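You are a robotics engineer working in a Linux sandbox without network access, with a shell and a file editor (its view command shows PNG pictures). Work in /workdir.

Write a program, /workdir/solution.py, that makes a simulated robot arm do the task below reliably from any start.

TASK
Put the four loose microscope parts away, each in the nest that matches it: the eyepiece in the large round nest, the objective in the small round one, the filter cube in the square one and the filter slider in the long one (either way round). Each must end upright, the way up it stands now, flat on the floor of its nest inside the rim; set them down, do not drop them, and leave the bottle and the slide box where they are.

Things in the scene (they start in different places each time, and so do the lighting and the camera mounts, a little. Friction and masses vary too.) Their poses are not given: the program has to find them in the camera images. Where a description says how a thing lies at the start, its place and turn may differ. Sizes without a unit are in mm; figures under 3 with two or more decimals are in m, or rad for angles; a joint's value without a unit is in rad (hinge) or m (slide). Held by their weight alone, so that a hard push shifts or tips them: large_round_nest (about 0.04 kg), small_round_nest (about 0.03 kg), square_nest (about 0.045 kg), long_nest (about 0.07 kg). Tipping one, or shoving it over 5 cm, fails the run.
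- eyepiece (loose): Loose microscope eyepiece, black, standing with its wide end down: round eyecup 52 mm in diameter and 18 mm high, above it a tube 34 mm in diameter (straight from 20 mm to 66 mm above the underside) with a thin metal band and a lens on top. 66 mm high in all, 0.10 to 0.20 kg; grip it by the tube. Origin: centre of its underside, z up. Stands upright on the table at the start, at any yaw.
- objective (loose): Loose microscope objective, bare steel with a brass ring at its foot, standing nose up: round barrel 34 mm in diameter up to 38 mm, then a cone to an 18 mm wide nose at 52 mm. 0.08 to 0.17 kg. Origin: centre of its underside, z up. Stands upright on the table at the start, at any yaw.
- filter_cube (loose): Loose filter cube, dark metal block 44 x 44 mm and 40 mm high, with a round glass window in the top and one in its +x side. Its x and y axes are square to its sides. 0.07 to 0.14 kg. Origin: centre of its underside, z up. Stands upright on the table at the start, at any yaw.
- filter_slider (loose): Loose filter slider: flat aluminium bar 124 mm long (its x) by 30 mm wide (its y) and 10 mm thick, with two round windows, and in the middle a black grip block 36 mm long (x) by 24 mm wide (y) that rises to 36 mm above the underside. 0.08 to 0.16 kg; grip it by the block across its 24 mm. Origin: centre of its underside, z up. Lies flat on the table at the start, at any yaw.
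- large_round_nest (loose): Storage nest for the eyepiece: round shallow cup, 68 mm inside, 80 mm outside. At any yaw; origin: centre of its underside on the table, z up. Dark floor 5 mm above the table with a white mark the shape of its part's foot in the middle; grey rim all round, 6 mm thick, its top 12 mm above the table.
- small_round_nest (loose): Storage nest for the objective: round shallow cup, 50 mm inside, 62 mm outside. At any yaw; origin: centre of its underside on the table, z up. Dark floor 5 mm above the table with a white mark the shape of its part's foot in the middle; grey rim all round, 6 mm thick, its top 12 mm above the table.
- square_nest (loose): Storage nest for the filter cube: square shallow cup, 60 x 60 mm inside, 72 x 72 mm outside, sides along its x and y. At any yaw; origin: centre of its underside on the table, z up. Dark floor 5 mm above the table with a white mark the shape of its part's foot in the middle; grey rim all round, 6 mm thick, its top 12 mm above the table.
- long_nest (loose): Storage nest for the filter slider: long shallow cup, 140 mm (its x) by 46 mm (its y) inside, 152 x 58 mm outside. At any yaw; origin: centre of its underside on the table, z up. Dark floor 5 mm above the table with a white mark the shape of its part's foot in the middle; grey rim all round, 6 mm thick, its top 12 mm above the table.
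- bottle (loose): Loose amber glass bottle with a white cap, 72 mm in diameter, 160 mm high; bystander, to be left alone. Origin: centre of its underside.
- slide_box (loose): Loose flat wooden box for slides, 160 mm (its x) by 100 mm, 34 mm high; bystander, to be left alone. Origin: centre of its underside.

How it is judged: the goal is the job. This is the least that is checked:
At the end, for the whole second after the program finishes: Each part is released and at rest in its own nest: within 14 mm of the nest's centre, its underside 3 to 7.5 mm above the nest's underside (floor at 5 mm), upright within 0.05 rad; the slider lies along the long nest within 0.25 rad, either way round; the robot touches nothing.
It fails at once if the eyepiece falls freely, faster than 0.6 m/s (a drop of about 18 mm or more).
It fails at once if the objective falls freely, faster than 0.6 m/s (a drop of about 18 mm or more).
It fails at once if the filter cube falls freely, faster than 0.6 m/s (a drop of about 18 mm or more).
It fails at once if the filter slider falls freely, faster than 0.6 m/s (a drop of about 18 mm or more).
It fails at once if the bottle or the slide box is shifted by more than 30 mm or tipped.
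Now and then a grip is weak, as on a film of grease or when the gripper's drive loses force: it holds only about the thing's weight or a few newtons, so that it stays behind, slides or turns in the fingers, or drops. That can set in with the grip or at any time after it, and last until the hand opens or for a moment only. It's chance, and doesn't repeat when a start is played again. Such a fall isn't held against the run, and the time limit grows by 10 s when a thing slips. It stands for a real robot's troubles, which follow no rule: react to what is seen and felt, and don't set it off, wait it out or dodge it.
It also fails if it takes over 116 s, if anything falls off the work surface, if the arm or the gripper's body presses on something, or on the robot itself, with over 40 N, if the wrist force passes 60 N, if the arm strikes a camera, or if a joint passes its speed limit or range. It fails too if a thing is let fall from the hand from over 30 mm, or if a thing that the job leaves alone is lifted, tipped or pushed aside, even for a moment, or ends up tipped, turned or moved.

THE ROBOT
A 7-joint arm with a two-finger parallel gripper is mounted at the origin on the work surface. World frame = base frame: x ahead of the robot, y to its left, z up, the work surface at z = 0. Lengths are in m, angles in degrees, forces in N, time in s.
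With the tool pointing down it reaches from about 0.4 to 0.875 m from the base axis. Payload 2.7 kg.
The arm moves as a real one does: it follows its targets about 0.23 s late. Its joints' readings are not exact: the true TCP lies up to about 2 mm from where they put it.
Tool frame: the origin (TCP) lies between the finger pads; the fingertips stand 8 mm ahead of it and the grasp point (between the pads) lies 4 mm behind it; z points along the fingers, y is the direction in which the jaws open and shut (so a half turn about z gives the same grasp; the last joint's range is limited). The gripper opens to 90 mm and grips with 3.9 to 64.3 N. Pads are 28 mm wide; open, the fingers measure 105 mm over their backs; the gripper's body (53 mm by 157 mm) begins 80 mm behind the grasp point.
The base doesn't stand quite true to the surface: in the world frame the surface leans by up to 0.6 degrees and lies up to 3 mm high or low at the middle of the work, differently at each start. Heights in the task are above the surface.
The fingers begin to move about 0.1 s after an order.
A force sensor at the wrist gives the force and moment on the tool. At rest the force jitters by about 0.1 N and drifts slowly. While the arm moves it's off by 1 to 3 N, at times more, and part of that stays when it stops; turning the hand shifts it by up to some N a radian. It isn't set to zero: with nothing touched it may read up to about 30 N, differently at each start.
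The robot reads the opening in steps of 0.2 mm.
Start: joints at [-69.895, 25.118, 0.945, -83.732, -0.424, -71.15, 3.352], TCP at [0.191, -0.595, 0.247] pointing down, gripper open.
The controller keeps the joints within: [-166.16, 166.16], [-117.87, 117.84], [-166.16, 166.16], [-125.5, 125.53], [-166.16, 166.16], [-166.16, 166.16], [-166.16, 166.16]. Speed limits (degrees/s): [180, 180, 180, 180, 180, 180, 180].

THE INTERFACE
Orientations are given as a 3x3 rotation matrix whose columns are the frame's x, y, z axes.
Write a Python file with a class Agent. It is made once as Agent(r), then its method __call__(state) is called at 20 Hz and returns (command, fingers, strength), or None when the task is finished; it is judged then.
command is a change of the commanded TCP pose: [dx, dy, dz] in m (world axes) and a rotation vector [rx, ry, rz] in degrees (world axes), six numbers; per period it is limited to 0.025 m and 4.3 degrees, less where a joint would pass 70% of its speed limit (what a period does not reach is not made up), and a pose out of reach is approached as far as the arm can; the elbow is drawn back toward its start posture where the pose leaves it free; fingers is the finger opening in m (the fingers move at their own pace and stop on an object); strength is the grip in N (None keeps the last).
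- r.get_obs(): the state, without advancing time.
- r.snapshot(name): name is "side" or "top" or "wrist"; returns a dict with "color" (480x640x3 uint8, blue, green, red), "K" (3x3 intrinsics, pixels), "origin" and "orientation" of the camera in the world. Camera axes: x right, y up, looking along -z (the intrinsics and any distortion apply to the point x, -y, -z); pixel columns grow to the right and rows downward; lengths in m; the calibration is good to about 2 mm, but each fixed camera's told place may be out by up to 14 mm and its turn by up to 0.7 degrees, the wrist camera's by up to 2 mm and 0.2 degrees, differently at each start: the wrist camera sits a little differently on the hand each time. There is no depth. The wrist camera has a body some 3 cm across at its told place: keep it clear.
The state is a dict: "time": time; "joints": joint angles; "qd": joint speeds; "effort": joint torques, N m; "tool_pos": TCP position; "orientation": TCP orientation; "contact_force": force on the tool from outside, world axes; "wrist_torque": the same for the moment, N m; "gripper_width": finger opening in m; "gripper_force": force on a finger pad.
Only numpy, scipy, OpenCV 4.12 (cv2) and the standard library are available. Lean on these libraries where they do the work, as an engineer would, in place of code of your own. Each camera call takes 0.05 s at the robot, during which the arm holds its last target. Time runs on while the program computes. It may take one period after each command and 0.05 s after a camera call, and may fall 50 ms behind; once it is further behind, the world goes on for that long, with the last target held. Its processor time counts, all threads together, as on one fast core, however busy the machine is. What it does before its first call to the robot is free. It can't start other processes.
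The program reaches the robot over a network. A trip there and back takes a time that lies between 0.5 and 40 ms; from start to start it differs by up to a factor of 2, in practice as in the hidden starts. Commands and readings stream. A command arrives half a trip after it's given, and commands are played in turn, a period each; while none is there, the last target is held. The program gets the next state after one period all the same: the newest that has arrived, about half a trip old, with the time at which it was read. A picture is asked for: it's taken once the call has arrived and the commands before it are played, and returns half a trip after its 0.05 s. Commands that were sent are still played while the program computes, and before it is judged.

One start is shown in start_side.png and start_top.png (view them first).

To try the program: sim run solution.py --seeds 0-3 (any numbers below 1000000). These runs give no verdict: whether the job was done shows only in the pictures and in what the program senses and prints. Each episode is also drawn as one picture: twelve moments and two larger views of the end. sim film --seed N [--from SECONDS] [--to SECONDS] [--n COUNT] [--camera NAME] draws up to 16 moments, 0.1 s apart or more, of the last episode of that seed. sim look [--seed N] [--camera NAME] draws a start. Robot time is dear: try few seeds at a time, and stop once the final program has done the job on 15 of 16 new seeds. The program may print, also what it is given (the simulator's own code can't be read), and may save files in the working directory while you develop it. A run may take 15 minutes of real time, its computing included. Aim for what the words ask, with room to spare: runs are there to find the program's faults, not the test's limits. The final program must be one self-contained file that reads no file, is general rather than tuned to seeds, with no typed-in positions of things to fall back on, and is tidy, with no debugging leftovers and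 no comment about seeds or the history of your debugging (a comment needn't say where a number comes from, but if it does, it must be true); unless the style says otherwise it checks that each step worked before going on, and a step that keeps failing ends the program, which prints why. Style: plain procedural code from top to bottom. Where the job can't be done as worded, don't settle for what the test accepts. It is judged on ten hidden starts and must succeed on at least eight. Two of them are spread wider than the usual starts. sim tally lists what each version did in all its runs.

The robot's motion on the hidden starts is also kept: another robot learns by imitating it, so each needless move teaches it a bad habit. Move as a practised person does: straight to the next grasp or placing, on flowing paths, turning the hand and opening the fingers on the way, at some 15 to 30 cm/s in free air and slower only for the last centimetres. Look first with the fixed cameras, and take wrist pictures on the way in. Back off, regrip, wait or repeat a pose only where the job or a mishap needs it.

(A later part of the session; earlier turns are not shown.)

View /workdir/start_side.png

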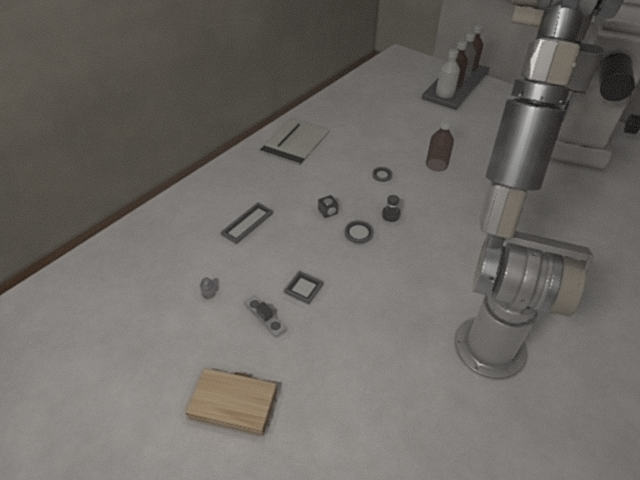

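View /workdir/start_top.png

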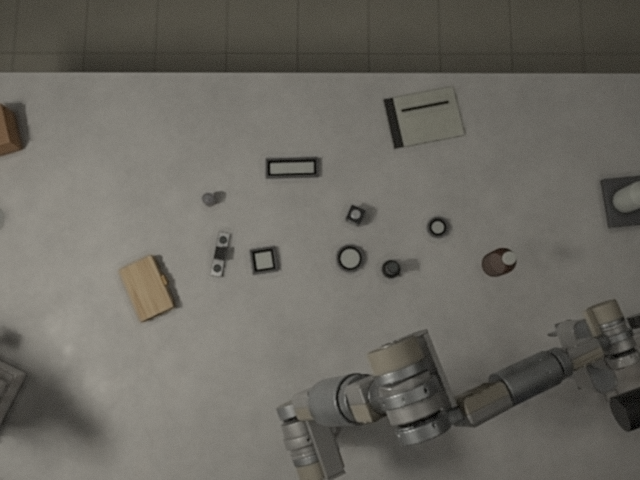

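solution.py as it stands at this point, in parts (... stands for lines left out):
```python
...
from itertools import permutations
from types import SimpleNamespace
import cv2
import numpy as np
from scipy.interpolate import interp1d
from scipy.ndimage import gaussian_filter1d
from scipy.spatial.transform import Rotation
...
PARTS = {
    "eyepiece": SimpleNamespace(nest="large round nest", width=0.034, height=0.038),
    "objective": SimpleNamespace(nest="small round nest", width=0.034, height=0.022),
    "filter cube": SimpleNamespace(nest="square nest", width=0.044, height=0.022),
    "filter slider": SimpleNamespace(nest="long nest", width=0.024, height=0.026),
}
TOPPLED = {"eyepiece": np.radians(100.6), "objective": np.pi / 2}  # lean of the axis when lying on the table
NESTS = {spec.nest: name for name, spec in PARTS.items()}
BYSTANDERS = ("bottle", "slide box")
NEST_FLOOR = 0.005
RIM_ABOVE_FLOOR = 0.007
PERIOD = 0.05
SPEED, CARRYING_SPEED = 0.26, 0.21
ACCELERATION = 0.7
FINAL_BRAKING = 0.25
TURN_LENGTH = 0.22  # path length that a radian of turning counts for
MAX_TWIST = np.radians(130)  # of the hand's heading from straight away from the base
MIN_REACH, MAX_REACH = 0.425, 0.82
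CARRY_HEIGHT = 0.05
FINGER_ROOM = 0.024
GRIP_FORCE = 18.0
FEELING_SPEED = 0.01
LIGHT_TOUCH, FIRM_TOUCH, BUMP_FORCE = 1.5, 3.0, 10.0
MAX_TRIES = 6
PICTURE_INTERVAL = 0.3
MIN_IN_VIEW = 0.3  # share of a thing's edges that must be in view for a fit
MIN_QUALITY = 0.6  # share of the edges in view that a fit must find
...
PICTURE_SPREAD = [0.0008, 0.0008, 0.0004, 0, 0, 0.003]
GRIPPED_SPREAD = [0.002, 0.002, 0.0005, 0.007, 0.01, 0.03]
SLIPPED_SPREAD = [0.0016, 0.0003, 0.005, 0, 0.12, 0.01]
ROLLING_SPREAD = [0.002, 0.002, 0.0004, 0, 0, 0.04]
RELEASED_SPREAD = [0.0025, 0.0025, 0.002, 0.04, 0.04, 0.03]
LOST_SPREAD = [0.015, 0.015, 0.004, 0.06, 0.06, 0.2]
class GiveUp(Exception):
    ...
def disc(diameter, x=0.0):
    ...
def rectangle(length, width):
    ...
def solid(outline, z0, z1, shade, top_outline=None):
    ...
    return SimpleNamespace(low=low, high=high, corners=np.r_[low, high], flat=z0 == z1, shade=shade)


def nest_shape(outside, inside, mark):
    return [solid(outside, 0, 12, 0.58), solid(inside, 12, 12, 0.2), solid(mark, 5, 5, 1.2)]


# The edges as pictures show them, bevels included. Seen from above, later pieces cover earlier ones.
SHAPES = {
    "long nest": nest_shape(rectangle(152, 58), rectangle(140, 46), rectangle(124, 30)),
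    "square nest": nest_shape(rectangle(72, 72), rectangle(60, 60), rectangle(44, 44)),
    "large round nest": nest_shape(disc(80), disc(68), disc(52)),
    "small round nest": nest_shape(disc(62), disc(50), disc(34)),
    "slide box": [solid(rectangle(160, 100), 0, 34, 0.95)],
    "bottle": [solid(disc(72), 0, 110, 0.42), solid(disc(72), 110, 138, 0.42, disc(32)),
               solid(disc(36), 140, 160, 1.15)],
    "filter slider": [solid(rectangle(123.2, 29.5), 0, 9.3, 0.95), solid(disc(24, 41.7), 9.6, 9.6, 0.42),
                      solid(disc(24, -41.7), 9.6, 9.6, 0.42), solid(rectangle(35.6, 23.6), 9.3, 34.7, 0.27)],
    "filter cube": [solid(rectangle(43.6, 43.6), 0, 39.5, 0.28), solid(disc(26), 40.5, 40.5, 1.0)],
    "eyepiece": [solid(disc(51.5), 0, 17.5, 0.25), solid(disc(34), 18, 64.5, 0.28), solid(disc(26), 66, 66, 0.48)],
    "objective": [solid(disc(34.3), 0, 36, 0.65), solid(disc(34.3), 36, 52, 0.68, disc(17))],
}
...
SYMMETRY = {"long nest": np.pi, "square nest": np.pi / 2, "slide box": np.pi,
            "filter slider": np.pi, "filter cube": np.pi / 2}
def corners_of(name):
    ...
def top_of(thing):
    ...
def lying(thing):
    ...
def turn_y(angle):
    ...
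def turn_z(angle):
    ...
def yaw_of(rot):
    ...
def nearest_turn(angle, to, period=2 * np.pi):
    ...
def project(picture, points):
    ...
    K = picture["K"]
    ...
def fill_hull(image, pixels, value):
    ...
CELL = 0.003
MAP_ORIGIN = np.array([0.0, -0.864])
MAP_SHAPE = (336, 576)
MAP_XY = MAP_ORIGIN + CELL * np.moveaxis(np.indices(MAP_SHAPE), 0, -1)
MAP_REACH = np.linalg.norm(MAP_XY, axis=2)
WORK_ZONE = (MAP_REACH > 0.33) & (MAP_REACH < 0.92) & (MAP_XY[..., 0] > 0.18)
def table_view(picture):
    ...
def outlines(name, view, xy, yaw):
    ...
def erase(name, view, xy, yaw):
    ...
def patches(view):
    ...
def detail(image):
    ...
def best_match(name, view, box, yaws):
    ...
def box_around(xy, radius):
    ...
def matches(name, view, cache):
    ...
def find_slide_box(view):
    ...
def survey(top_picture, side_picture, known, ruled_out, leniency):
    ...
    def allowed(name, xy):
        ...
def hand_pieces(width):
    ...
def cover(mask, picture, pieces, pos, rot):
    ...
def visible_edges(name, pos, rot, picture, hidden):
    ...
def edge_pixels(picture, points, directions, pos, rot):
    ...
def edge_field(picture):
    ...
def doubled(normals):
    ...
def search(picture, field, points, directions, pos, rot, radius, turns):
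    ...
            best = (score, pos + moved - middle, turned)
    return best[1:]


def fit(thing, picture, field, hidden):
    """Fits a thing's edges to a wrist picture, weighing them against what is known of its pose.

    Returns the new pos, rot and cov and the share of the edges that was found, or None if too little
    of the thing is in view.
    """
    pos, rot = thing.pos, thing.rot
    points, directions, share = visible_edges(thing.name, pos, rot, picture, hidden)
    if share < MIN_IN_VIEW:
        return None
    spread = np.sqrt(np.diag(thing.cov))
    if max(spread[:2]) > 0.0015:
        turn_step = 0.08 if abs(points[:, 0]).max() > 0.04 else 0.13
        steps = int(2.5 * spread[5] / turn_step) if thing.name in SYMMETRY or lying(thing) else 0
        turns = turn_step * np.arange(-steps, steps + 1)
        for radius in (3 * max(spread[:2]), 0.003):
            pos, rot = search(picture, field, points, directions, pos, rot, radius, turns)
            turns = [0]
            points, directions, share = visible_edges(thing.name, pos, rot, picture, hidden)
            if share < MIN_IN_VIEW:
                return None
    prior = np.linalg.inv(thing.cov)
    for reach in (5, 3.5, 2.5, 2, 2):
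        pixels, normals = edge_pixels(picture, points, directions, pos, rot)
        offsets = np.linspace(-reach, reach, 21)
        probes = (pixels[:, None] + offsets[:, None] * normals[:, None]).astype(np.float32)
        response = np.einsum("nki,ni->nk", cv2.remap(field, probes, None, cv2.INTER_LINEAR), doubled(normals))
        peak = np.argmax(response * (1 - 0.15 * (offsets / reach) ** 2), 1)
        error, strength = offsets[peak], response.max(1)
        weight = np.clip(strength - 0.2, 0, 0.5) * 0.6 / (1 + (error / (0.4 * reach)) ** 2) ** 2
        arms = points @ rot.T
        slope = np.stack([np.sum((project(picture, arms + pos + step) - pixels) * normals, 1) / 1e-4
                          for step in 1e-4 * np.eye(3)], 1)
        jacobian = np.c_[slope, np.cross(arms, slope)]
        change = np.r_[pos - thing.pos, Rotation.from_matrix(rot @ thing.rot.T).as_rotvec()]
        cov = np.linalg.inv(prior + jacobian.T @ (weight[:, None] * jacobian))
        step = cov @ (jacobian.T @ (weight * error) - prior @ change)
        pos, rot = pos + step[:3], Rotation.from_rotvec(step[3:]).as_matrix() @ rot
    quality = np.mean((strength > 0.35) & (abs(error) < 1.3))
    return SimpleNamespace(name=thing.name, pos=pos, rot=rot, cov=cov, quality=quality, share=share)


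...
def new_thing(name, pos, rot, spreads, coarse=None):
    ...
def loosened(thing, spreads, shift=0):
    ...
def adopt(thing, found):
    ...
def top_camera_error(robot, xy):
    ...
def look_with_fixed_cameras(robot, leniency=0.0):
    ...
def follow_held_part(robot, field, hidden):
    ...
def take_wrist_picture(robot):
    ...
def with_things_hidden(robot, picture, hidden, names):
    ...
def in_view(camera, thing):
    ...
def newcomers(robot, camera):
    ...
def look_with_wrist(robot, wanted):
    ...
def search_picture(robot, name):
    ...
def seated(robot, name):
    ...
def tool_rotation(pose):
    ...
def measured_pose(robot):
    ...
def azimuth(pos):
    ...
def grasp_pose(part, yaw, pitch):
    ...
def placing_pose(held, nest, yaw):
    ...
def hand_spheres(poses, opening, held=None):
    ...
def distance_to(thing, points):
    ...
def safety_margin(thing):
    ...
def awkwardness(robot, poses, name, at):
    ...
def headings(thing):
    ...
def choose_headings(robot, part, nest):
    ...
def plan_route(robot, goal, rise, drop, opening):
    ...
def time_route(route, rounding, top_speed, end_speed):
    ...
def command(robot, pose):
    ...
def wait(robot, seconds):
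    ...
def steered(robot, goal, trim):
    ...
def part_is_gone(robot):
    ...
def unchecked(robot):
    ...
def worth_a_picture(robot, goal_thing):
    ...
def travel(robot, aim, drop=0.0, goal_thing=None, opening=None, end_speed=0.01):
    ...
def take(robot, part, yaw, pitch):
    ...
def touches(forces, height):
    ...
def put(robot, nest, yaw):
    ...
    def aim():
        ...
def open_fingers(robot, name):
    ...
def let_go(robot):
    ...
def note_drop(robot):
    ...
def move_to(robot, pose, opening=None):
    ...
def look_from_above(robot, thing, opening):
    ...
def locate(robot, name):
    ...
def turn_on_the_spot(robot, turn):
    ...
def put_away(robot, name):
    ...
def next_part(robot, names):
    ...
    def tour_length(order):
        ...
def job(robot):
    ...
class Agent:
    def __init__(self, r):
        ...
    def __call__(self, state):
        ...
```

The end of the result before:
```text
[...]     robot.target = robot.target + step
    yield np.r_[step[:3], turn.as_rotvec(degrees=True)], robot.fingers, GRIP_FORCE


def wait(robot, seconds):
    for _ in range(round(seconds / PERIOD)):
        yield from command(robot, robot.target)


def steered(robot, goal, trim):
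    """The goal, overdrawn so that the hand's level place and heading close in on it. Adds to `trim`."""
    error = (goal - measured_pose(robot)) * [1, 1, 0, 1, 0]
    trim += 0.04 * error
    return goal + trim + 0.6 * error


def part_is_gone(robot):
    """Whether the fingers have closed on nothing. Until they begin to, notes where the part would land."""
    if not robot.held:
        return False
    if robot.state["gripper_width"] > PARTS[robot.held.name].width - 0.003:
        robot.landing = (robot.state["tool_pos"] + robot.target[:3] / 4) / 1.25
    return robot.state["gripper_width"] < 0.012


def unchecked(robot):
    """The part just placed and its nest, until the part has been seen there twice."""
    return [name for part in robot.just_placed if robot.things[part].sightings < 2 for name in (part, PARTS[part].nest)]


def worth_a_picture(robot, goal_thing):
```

```bash
cd /workdir; python3 - <<'E'
exec(open('ed.py').read())
R("# The edges as pictures show them, bevels included. Seen from above, later pieces cover earlier ones.","# The parts' sizes are trimmed to where their edges show in pictures. From above, later pieces cover earlier ones.")
R('''    Returns the new pos, rot and cov and the share of the edges that was found, or None if too little
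    of the thing is in view.
''','''    Returns the new pos, rot and cov, the share of the edges in view, and as quality the share of those
    that were found. Returns None if too little of the thing is in view.
''')
W()
E
awk 'length>120' solution.py; sim run solution.py --seeds 200-203
```

```text
seed 200: ran (30.0 s, 0.57 s of it while the program computed)
  peaks (forces smoothed over 0.04 s; joint_speed as a share of its limit): {'wrist_N': 16.11, 'joint_speed': 0.32}
  printed:
    The eyepiece stands in its nest, 1.5 mm from the middle.
    The objective stands in its nest, 0.8 mm from the middle.
    The filter cube stands in its nest, 2.0 mm from the middle.
    The filter slider stands in its nest, 1.0 mm from the middle.
seed 201: ran (36.89 s, 0.62 s of it while the program computed)
  peaks (forces smoothed over 0.04 s; joint_speed as a share of its limit): {'wrist_N': 12.04, 'joint_speed': 0.24}
  printed:
    The eyepiece stands in its nest, 0.3 mm from the middle.
    The objective stands in its nest, 0.2 mm from the middle.
    The filter cube stands in its nest, 1.1 mm from the middle.
    The filter slider stands in its nest, 0.7 mm from the middle.
seed 202: ran (32.93 s, 0.68 s of it while the program computed)
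  peaks (forces smoothed over 0.04 s; joint_speed as a share of its limit): {'wrist_N': 12.45, 'joint_speed': 0.23}
  printed:
    The eyepiece stands in its nest, 1.4 mm from the middle.
    The objective stands in its nest, 1.0 mm from the middle.
    The filter cube stands in its nest, 1.9 mm from the middle.
    The filter slider stands in its nest, 1.2 mm from the middle.
seed 203: ran (31.62 s, 0.58 s of it while the program computed)
  peaks (forces smoothed over 0.04 s; joint_speed as a share of its limit): {'wrist_N': 18.72, 'joint_speed': 0.2}
  printed:
    The eyepiece stands in its nest, 0.8 mm from the middle.
    The objective stands in its nest, 0.6 mm from the middle.
    The filter cube stands in its nest, 2.9 mm from the middle.
    The filter slider stands in its nest, 2.3 mm from the middle.
seed 200 drawn, picture: /workdir/pics/film_28_200.png
seed 201 drawn, picture: /workdir/pics/film_28_201.png
seed 202 drawn, picture: /workdir/pics/film_28_202.png
seed 203 drawn, picture: /workdir/pics/film_28_203.png
4 run
```

```bash
cd /workdir && ls pics | tail -20; md5sum solution.py; sim tally | tail -30; python3 -c "
import cv2
print(cv2.imread('pics/film_28_200.png').shape)"
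```

View /workdir/pics/film_28_200.png

```text
film_20_5.png
film_20_6.png
film_20_7.png
film_24_104.png
film_24_114.png
film_24_122.png
film_24_124.png
film_28_200.png
film_28_201.png
film_28_202.png
film_28_203.png
look_1.png
look_2.png
look_3.png
look_4.png
look_5.png
look_6.png
look_7.png
part_0_4.png
part_1_4.png
521a76a8ae318d5254f918ec33406cb1  solution.py
version 1, probe0.py: 1 runs, on seeds 0; peak wrist force 0 N, highest fall 0 mm, largest shift of a thing to be left alone 0 mm
version 2, probe0.py: 8 runs, on seeds 0-7; peak wrist force 0 N, highest fall 0 mm, largest shift of a thing to be left alone 0 mm
version 3, probe1.py: 1 runs, on seeds 0; peak wrist force 1 N, highest fall 0 mm, largest shift of a thing to be left alone 0 mm
version 4, dev.py: 1 runs, on seeds 0; peak wrist force 12 N, highest fall 0 mm, largest shift of a thing to be left alone 0 mm
version 5, dev.py: 3 runs, on seeds 1-3; peak wrist force 30 N, highest fall 0 mm, largest shift of a thing to be left alone 0 mm
version 6, dev_drop.py: 1 runs, on seeds 4; peak wrist force 6 N, highest fall 36 mm, largest shift of a thing to be left alone 0 mm
version 7, dev_drop.py: 1 runs, on seeds 4; peak wrist force 61 N, highest fall 35 mm, largest shift of a thing to be left alone 0 mm
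version 8, probe2.py: 1 runs, on seeds 0; peak wrist force 2 N, highest fall 0 mm, largest shift of a thing to be left alone 0 mm
version 9, dev_drop.py: 3 runs, on seeds 5-7; peak wrist force 17 N, highest fall 41 mm, largest shift of a thing to be left alone 0 mm
version 10, dev.py: 4 runs, on seeds 104,114,122,124; peak wrist force 24 N, highest fall 0 mm, largest shift of a thing to be left alone 0 mm
version 11, solution.py as it stands: 4 runs, on seeds 200-203; peak wrist force 19 N, highest fall 0 mm, largest shift of a thing to be left alone 0 mm
(1125, 1200, 3)
```

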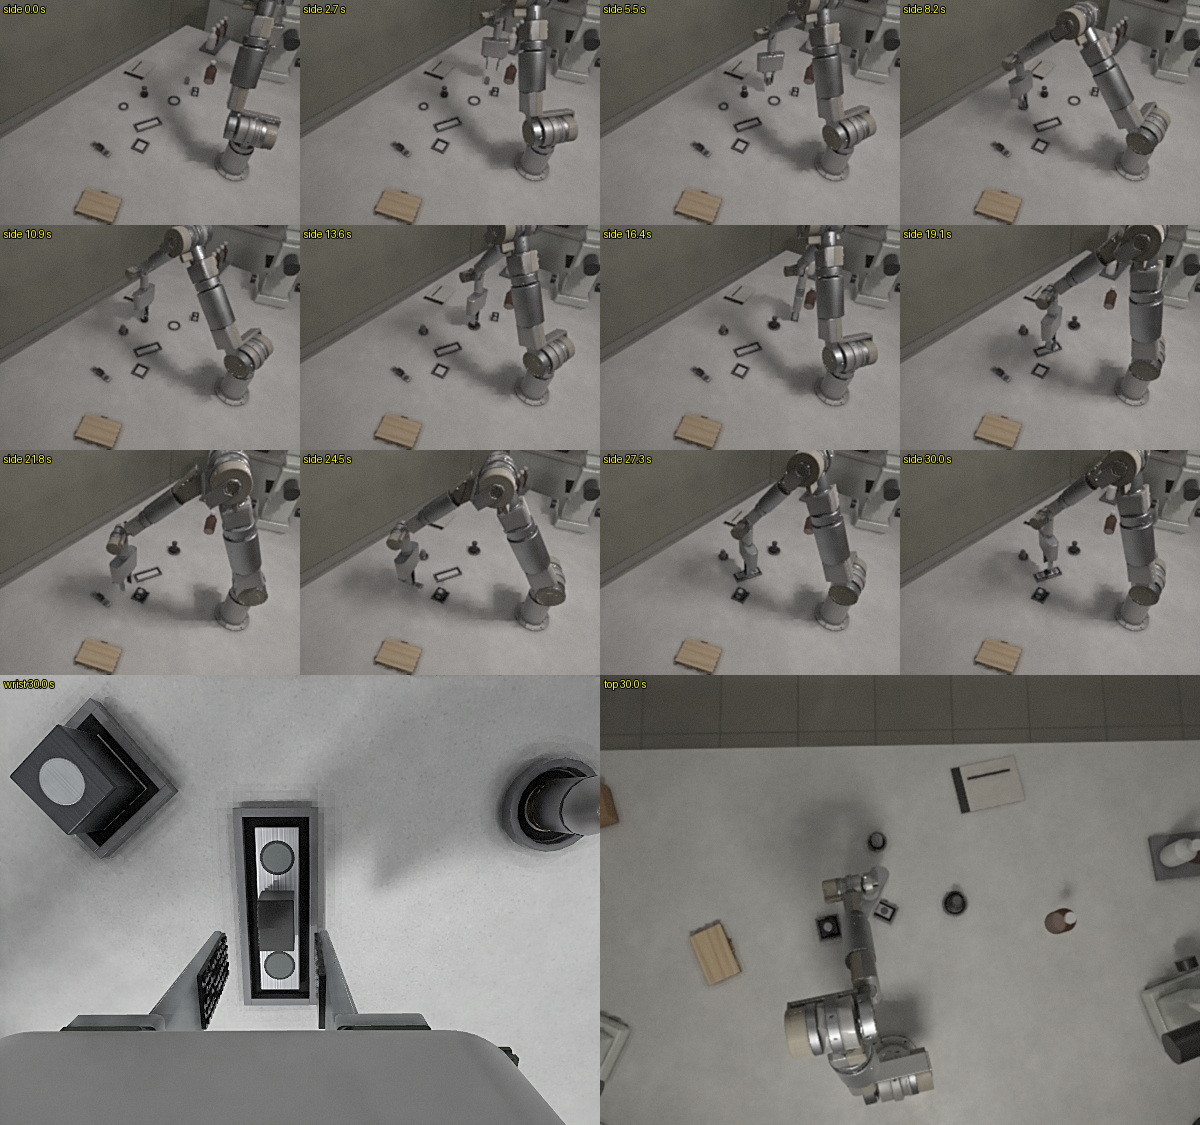

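```bash
cd /workdir && cat > ends.py <<'E'
import cv2,sys,glob,numpy as np
rows=[]
for s in sys.argv[1:]:
    f=sorted(glob.glob(f'pics/film_*_{s}.png'),key=lambda p:int(p.split('_')[1]))[-1]
    im=cv2.imread(f)
    side=np.vstack([im[0:225,0:300],im[450:675,900:1200]])
    r=np.hstack([side,im[675:]])
    cv2.putText(r,s,(320,60),0,1,(0,0,255),2)
    rows.append(r)
cv2.imwrite('ends.png',np.vstack(rows))
E
python3 ends.py 201 202 203; sim run solution.py --seeds 204-207
```

View /workdir/ends.png

```text
seed 204: ran (31.32 s, 0.5 s of it while the program computed)
  peaks (forces smoothed over 0.04 s; joint_speed as a share of its limit): {'wrist_N': 19.62, 'joint_speed': 0.24}
  printed:
    The filter slider slipped out of the fingers.
    The eyepiece stands in its nest, 1.4 mm from the middle.
    The objective stands in its nest, 1.4 mm from the middle.
    The filter cube stands in its nest, 0.9 mm from the middle.
    The filter slider stands in its nest, 1.4 mm from the middle.
seed 205: ran (32.85 s, 0.63 s of it while the program computed)
  peaks (forces smoothed over 0.04 s; joint_speed as a share of its limit): {'wrist_N': 29.56, 'joint_speed': 0.33}
  printed:
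    The eyepiece stands in its nest, 0.9 mm from the middle.
    The objective stands in its nest, 2.7 mm from the middle.
    The filter cube stands in its nest, 1.3 mm from the middle.
    The filter slider stands in its nest, 0.7 mm from the middle.
seed 206: ran (34.48 s, 0.59 s of it while the program computed)
  peaks (forces smoothed over 0.04 s; joint_speed as a share of its limit): {'wrist_N': 17.05, 'joint_speed': 0.25}
  printed:
    The eyepiece stands in its nest, 1.1 mm from the middle.
    The objective stands in its nest, 2.2 mm from the middle.
    The filter cube stands in its nest, 1.2 mm from the middle.
    The filter slider stands in its nest, 1.2 mm from the middle.
seed 207: ran (32.08 s, 0.54 s of it while the program computed)
  peaks (forces smoothed over 0.04 s; joint_speed as a share of its limit): {'wrist_N': 15.44, 'joint_speed': 0.34}
  printed:
    The eyepiece stands in its nest, 0.5 mm from the middle.
    The objective stands in its nest, 0.6 mm from the middle.
    The filter cube stands in its nest, 1.7 mm from the middle.
    The filter slider stands in its nest, 4.0 mm from the middle.
seed 204 drawn, picture: /workdir/pics/film_32_204.png
seed 205 drawn, picture: /workdir/pics/film_32_205.png
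seed 206 drawn, picture: /workdir/pics/film_32_206.png
seed 207 drawn, picture: /workdir/pics/film_32_207.png
4 run
```

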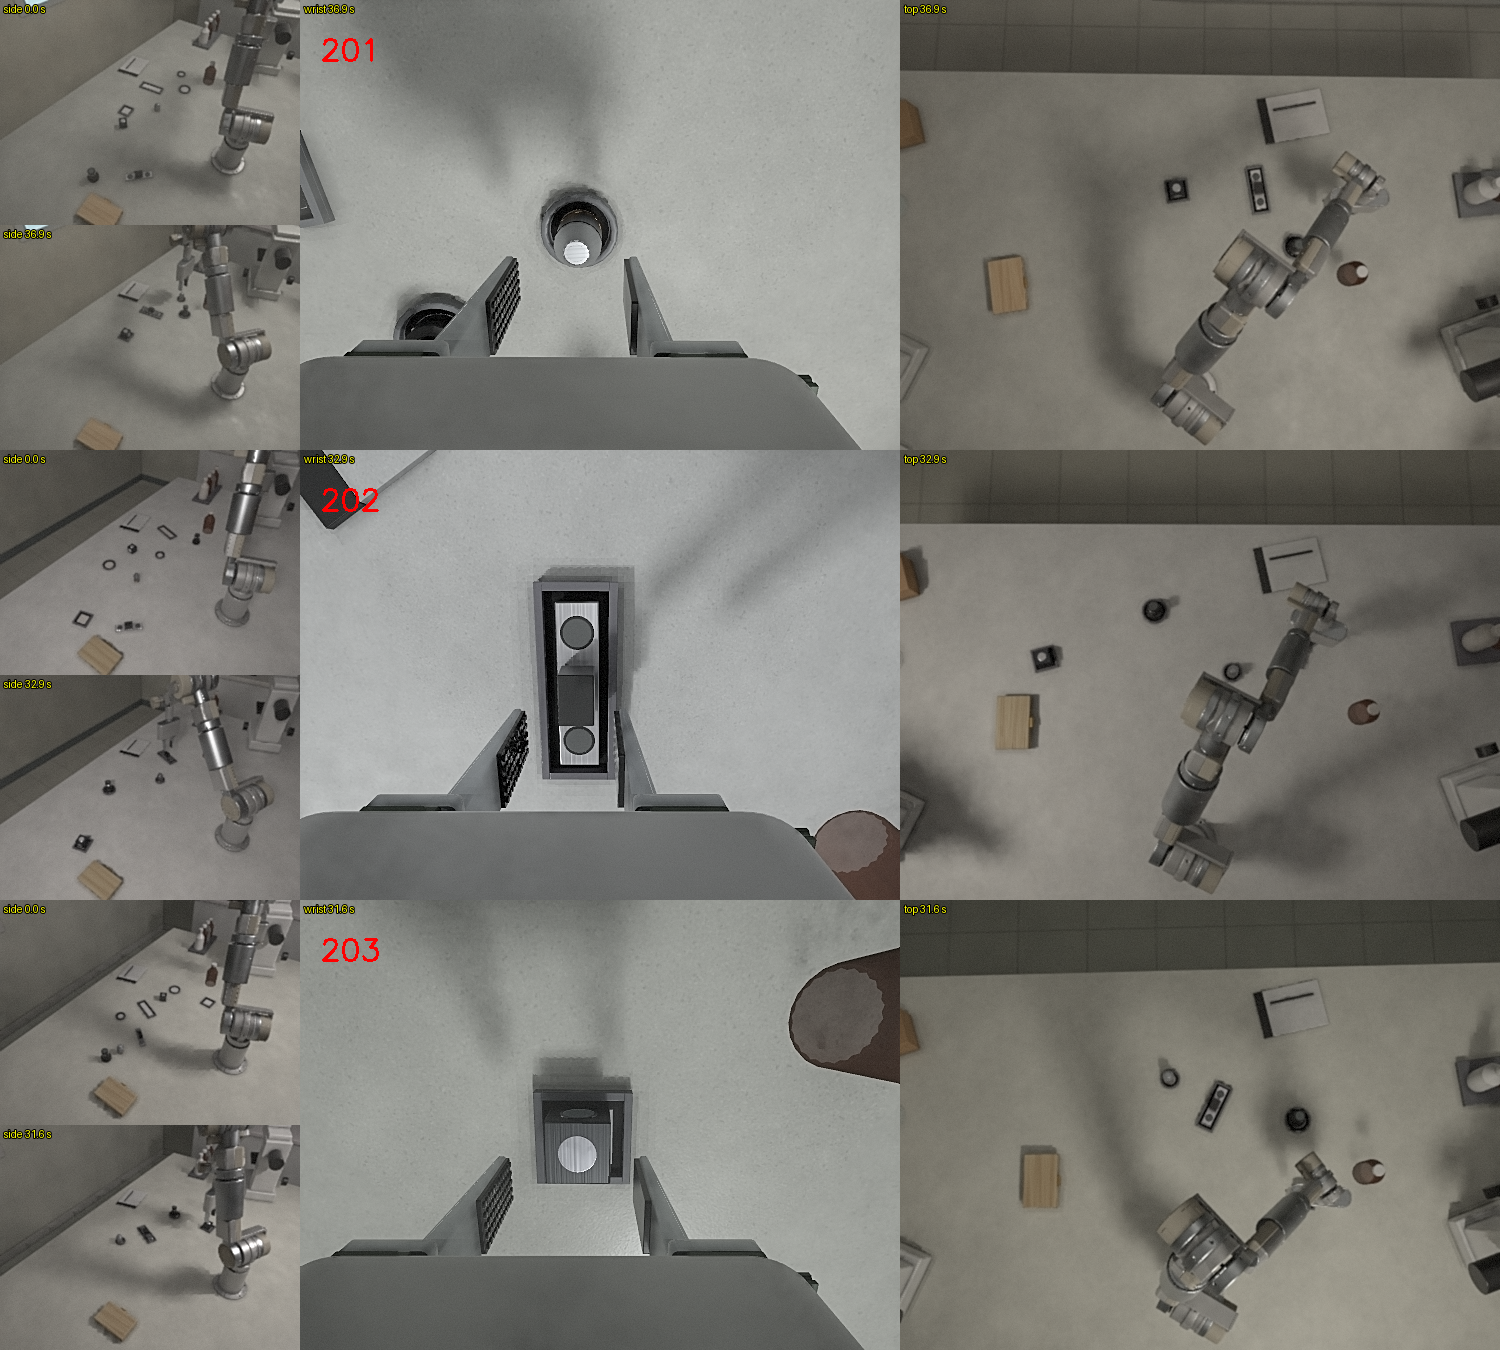

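```bash
cd /workdir && python3 ends.py 204 205 206 207; sim run solution.py --seeds 208-211
```

View /workdir/ends.png

```text
seed 208: ran (32.76 s, 0.59 s of it while the program computed)
  peaks (forces smoothed over 0.04 s; joint_speed as a share of its limit): {'wrist_N': 21.12, 'joint_speed': 0.35}
  printed:
    The eyepiece stands in its nest, 2.4 mm from the middle.
    The objective stands in its nest, 1.3 mm from the middle.
    The filter cube stands in its nest, 0.9 mm from the middle.
    The filter slider stands in its nest, 1.3 mm from the middle.
seed 209: ran (35.93 s, 0.52 s of it while the program computed)
  peaks (forces smoothed over 0.04 s; joint_speed as a share of its limit): {'wrist_N': 19.49, 'joint_speed': 0.24}
  printed:
    The filter slider slipped out of the fingers.
    The eyepiece stands in its nest, 0.5 mm from the middle.
    The objective stands in its nest, 0.1 mm from the middle.
    The filter cube stands in its nest, 0.8 mm from the middle.
    The filter slider stands in its nest, 0.9 mm from the middle.
seed 210: ran (32.77 s, 0.52 s of it while the program computed)
  peaks (forces smoothed over 0.04 s; joint_speed as a share of its limit): {'wrist_N': 12.68, 'joint_speed': 0.33}
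  printed:
    The eyepiece stands in its nest, 0.5 mm from the middle.
    The objective stands in its nest, 3.4 mm from the middle.
    The filter cube stands in its nest, 2.1 mm from the middle.
    The filter slider stands in its nest, 1.5 mm from the middle.
seed 211: ran (33.47 s, 0.57 s of it while the program computed)
  peaks (forces smoothed over 0.04 s; joint_speed as a share of its limit): {'wrist_N': 13.73, 'joint_speed': 0.19}
  printed:
    The eyepiece stands in its nest, 1.9 mm from the middle.
    The objective stands in its nest, 2.5 mm from the middle.
    The filter cube stands in its nest, 1.3 mm from the middle.
    The filter slider stands in its nest, 1.0 mm from the middle.
seed 208 drawn, picture: /workdir/pics/film_36_208.png
seed 209 drawn, picture: /workdir/pics/film_36_209.png
seed 210 drawn, picture: /workdir/pics/film_36_210.png
seed 211 drawn, picture: /workdir/pics/film_36_211.png
4 run
```

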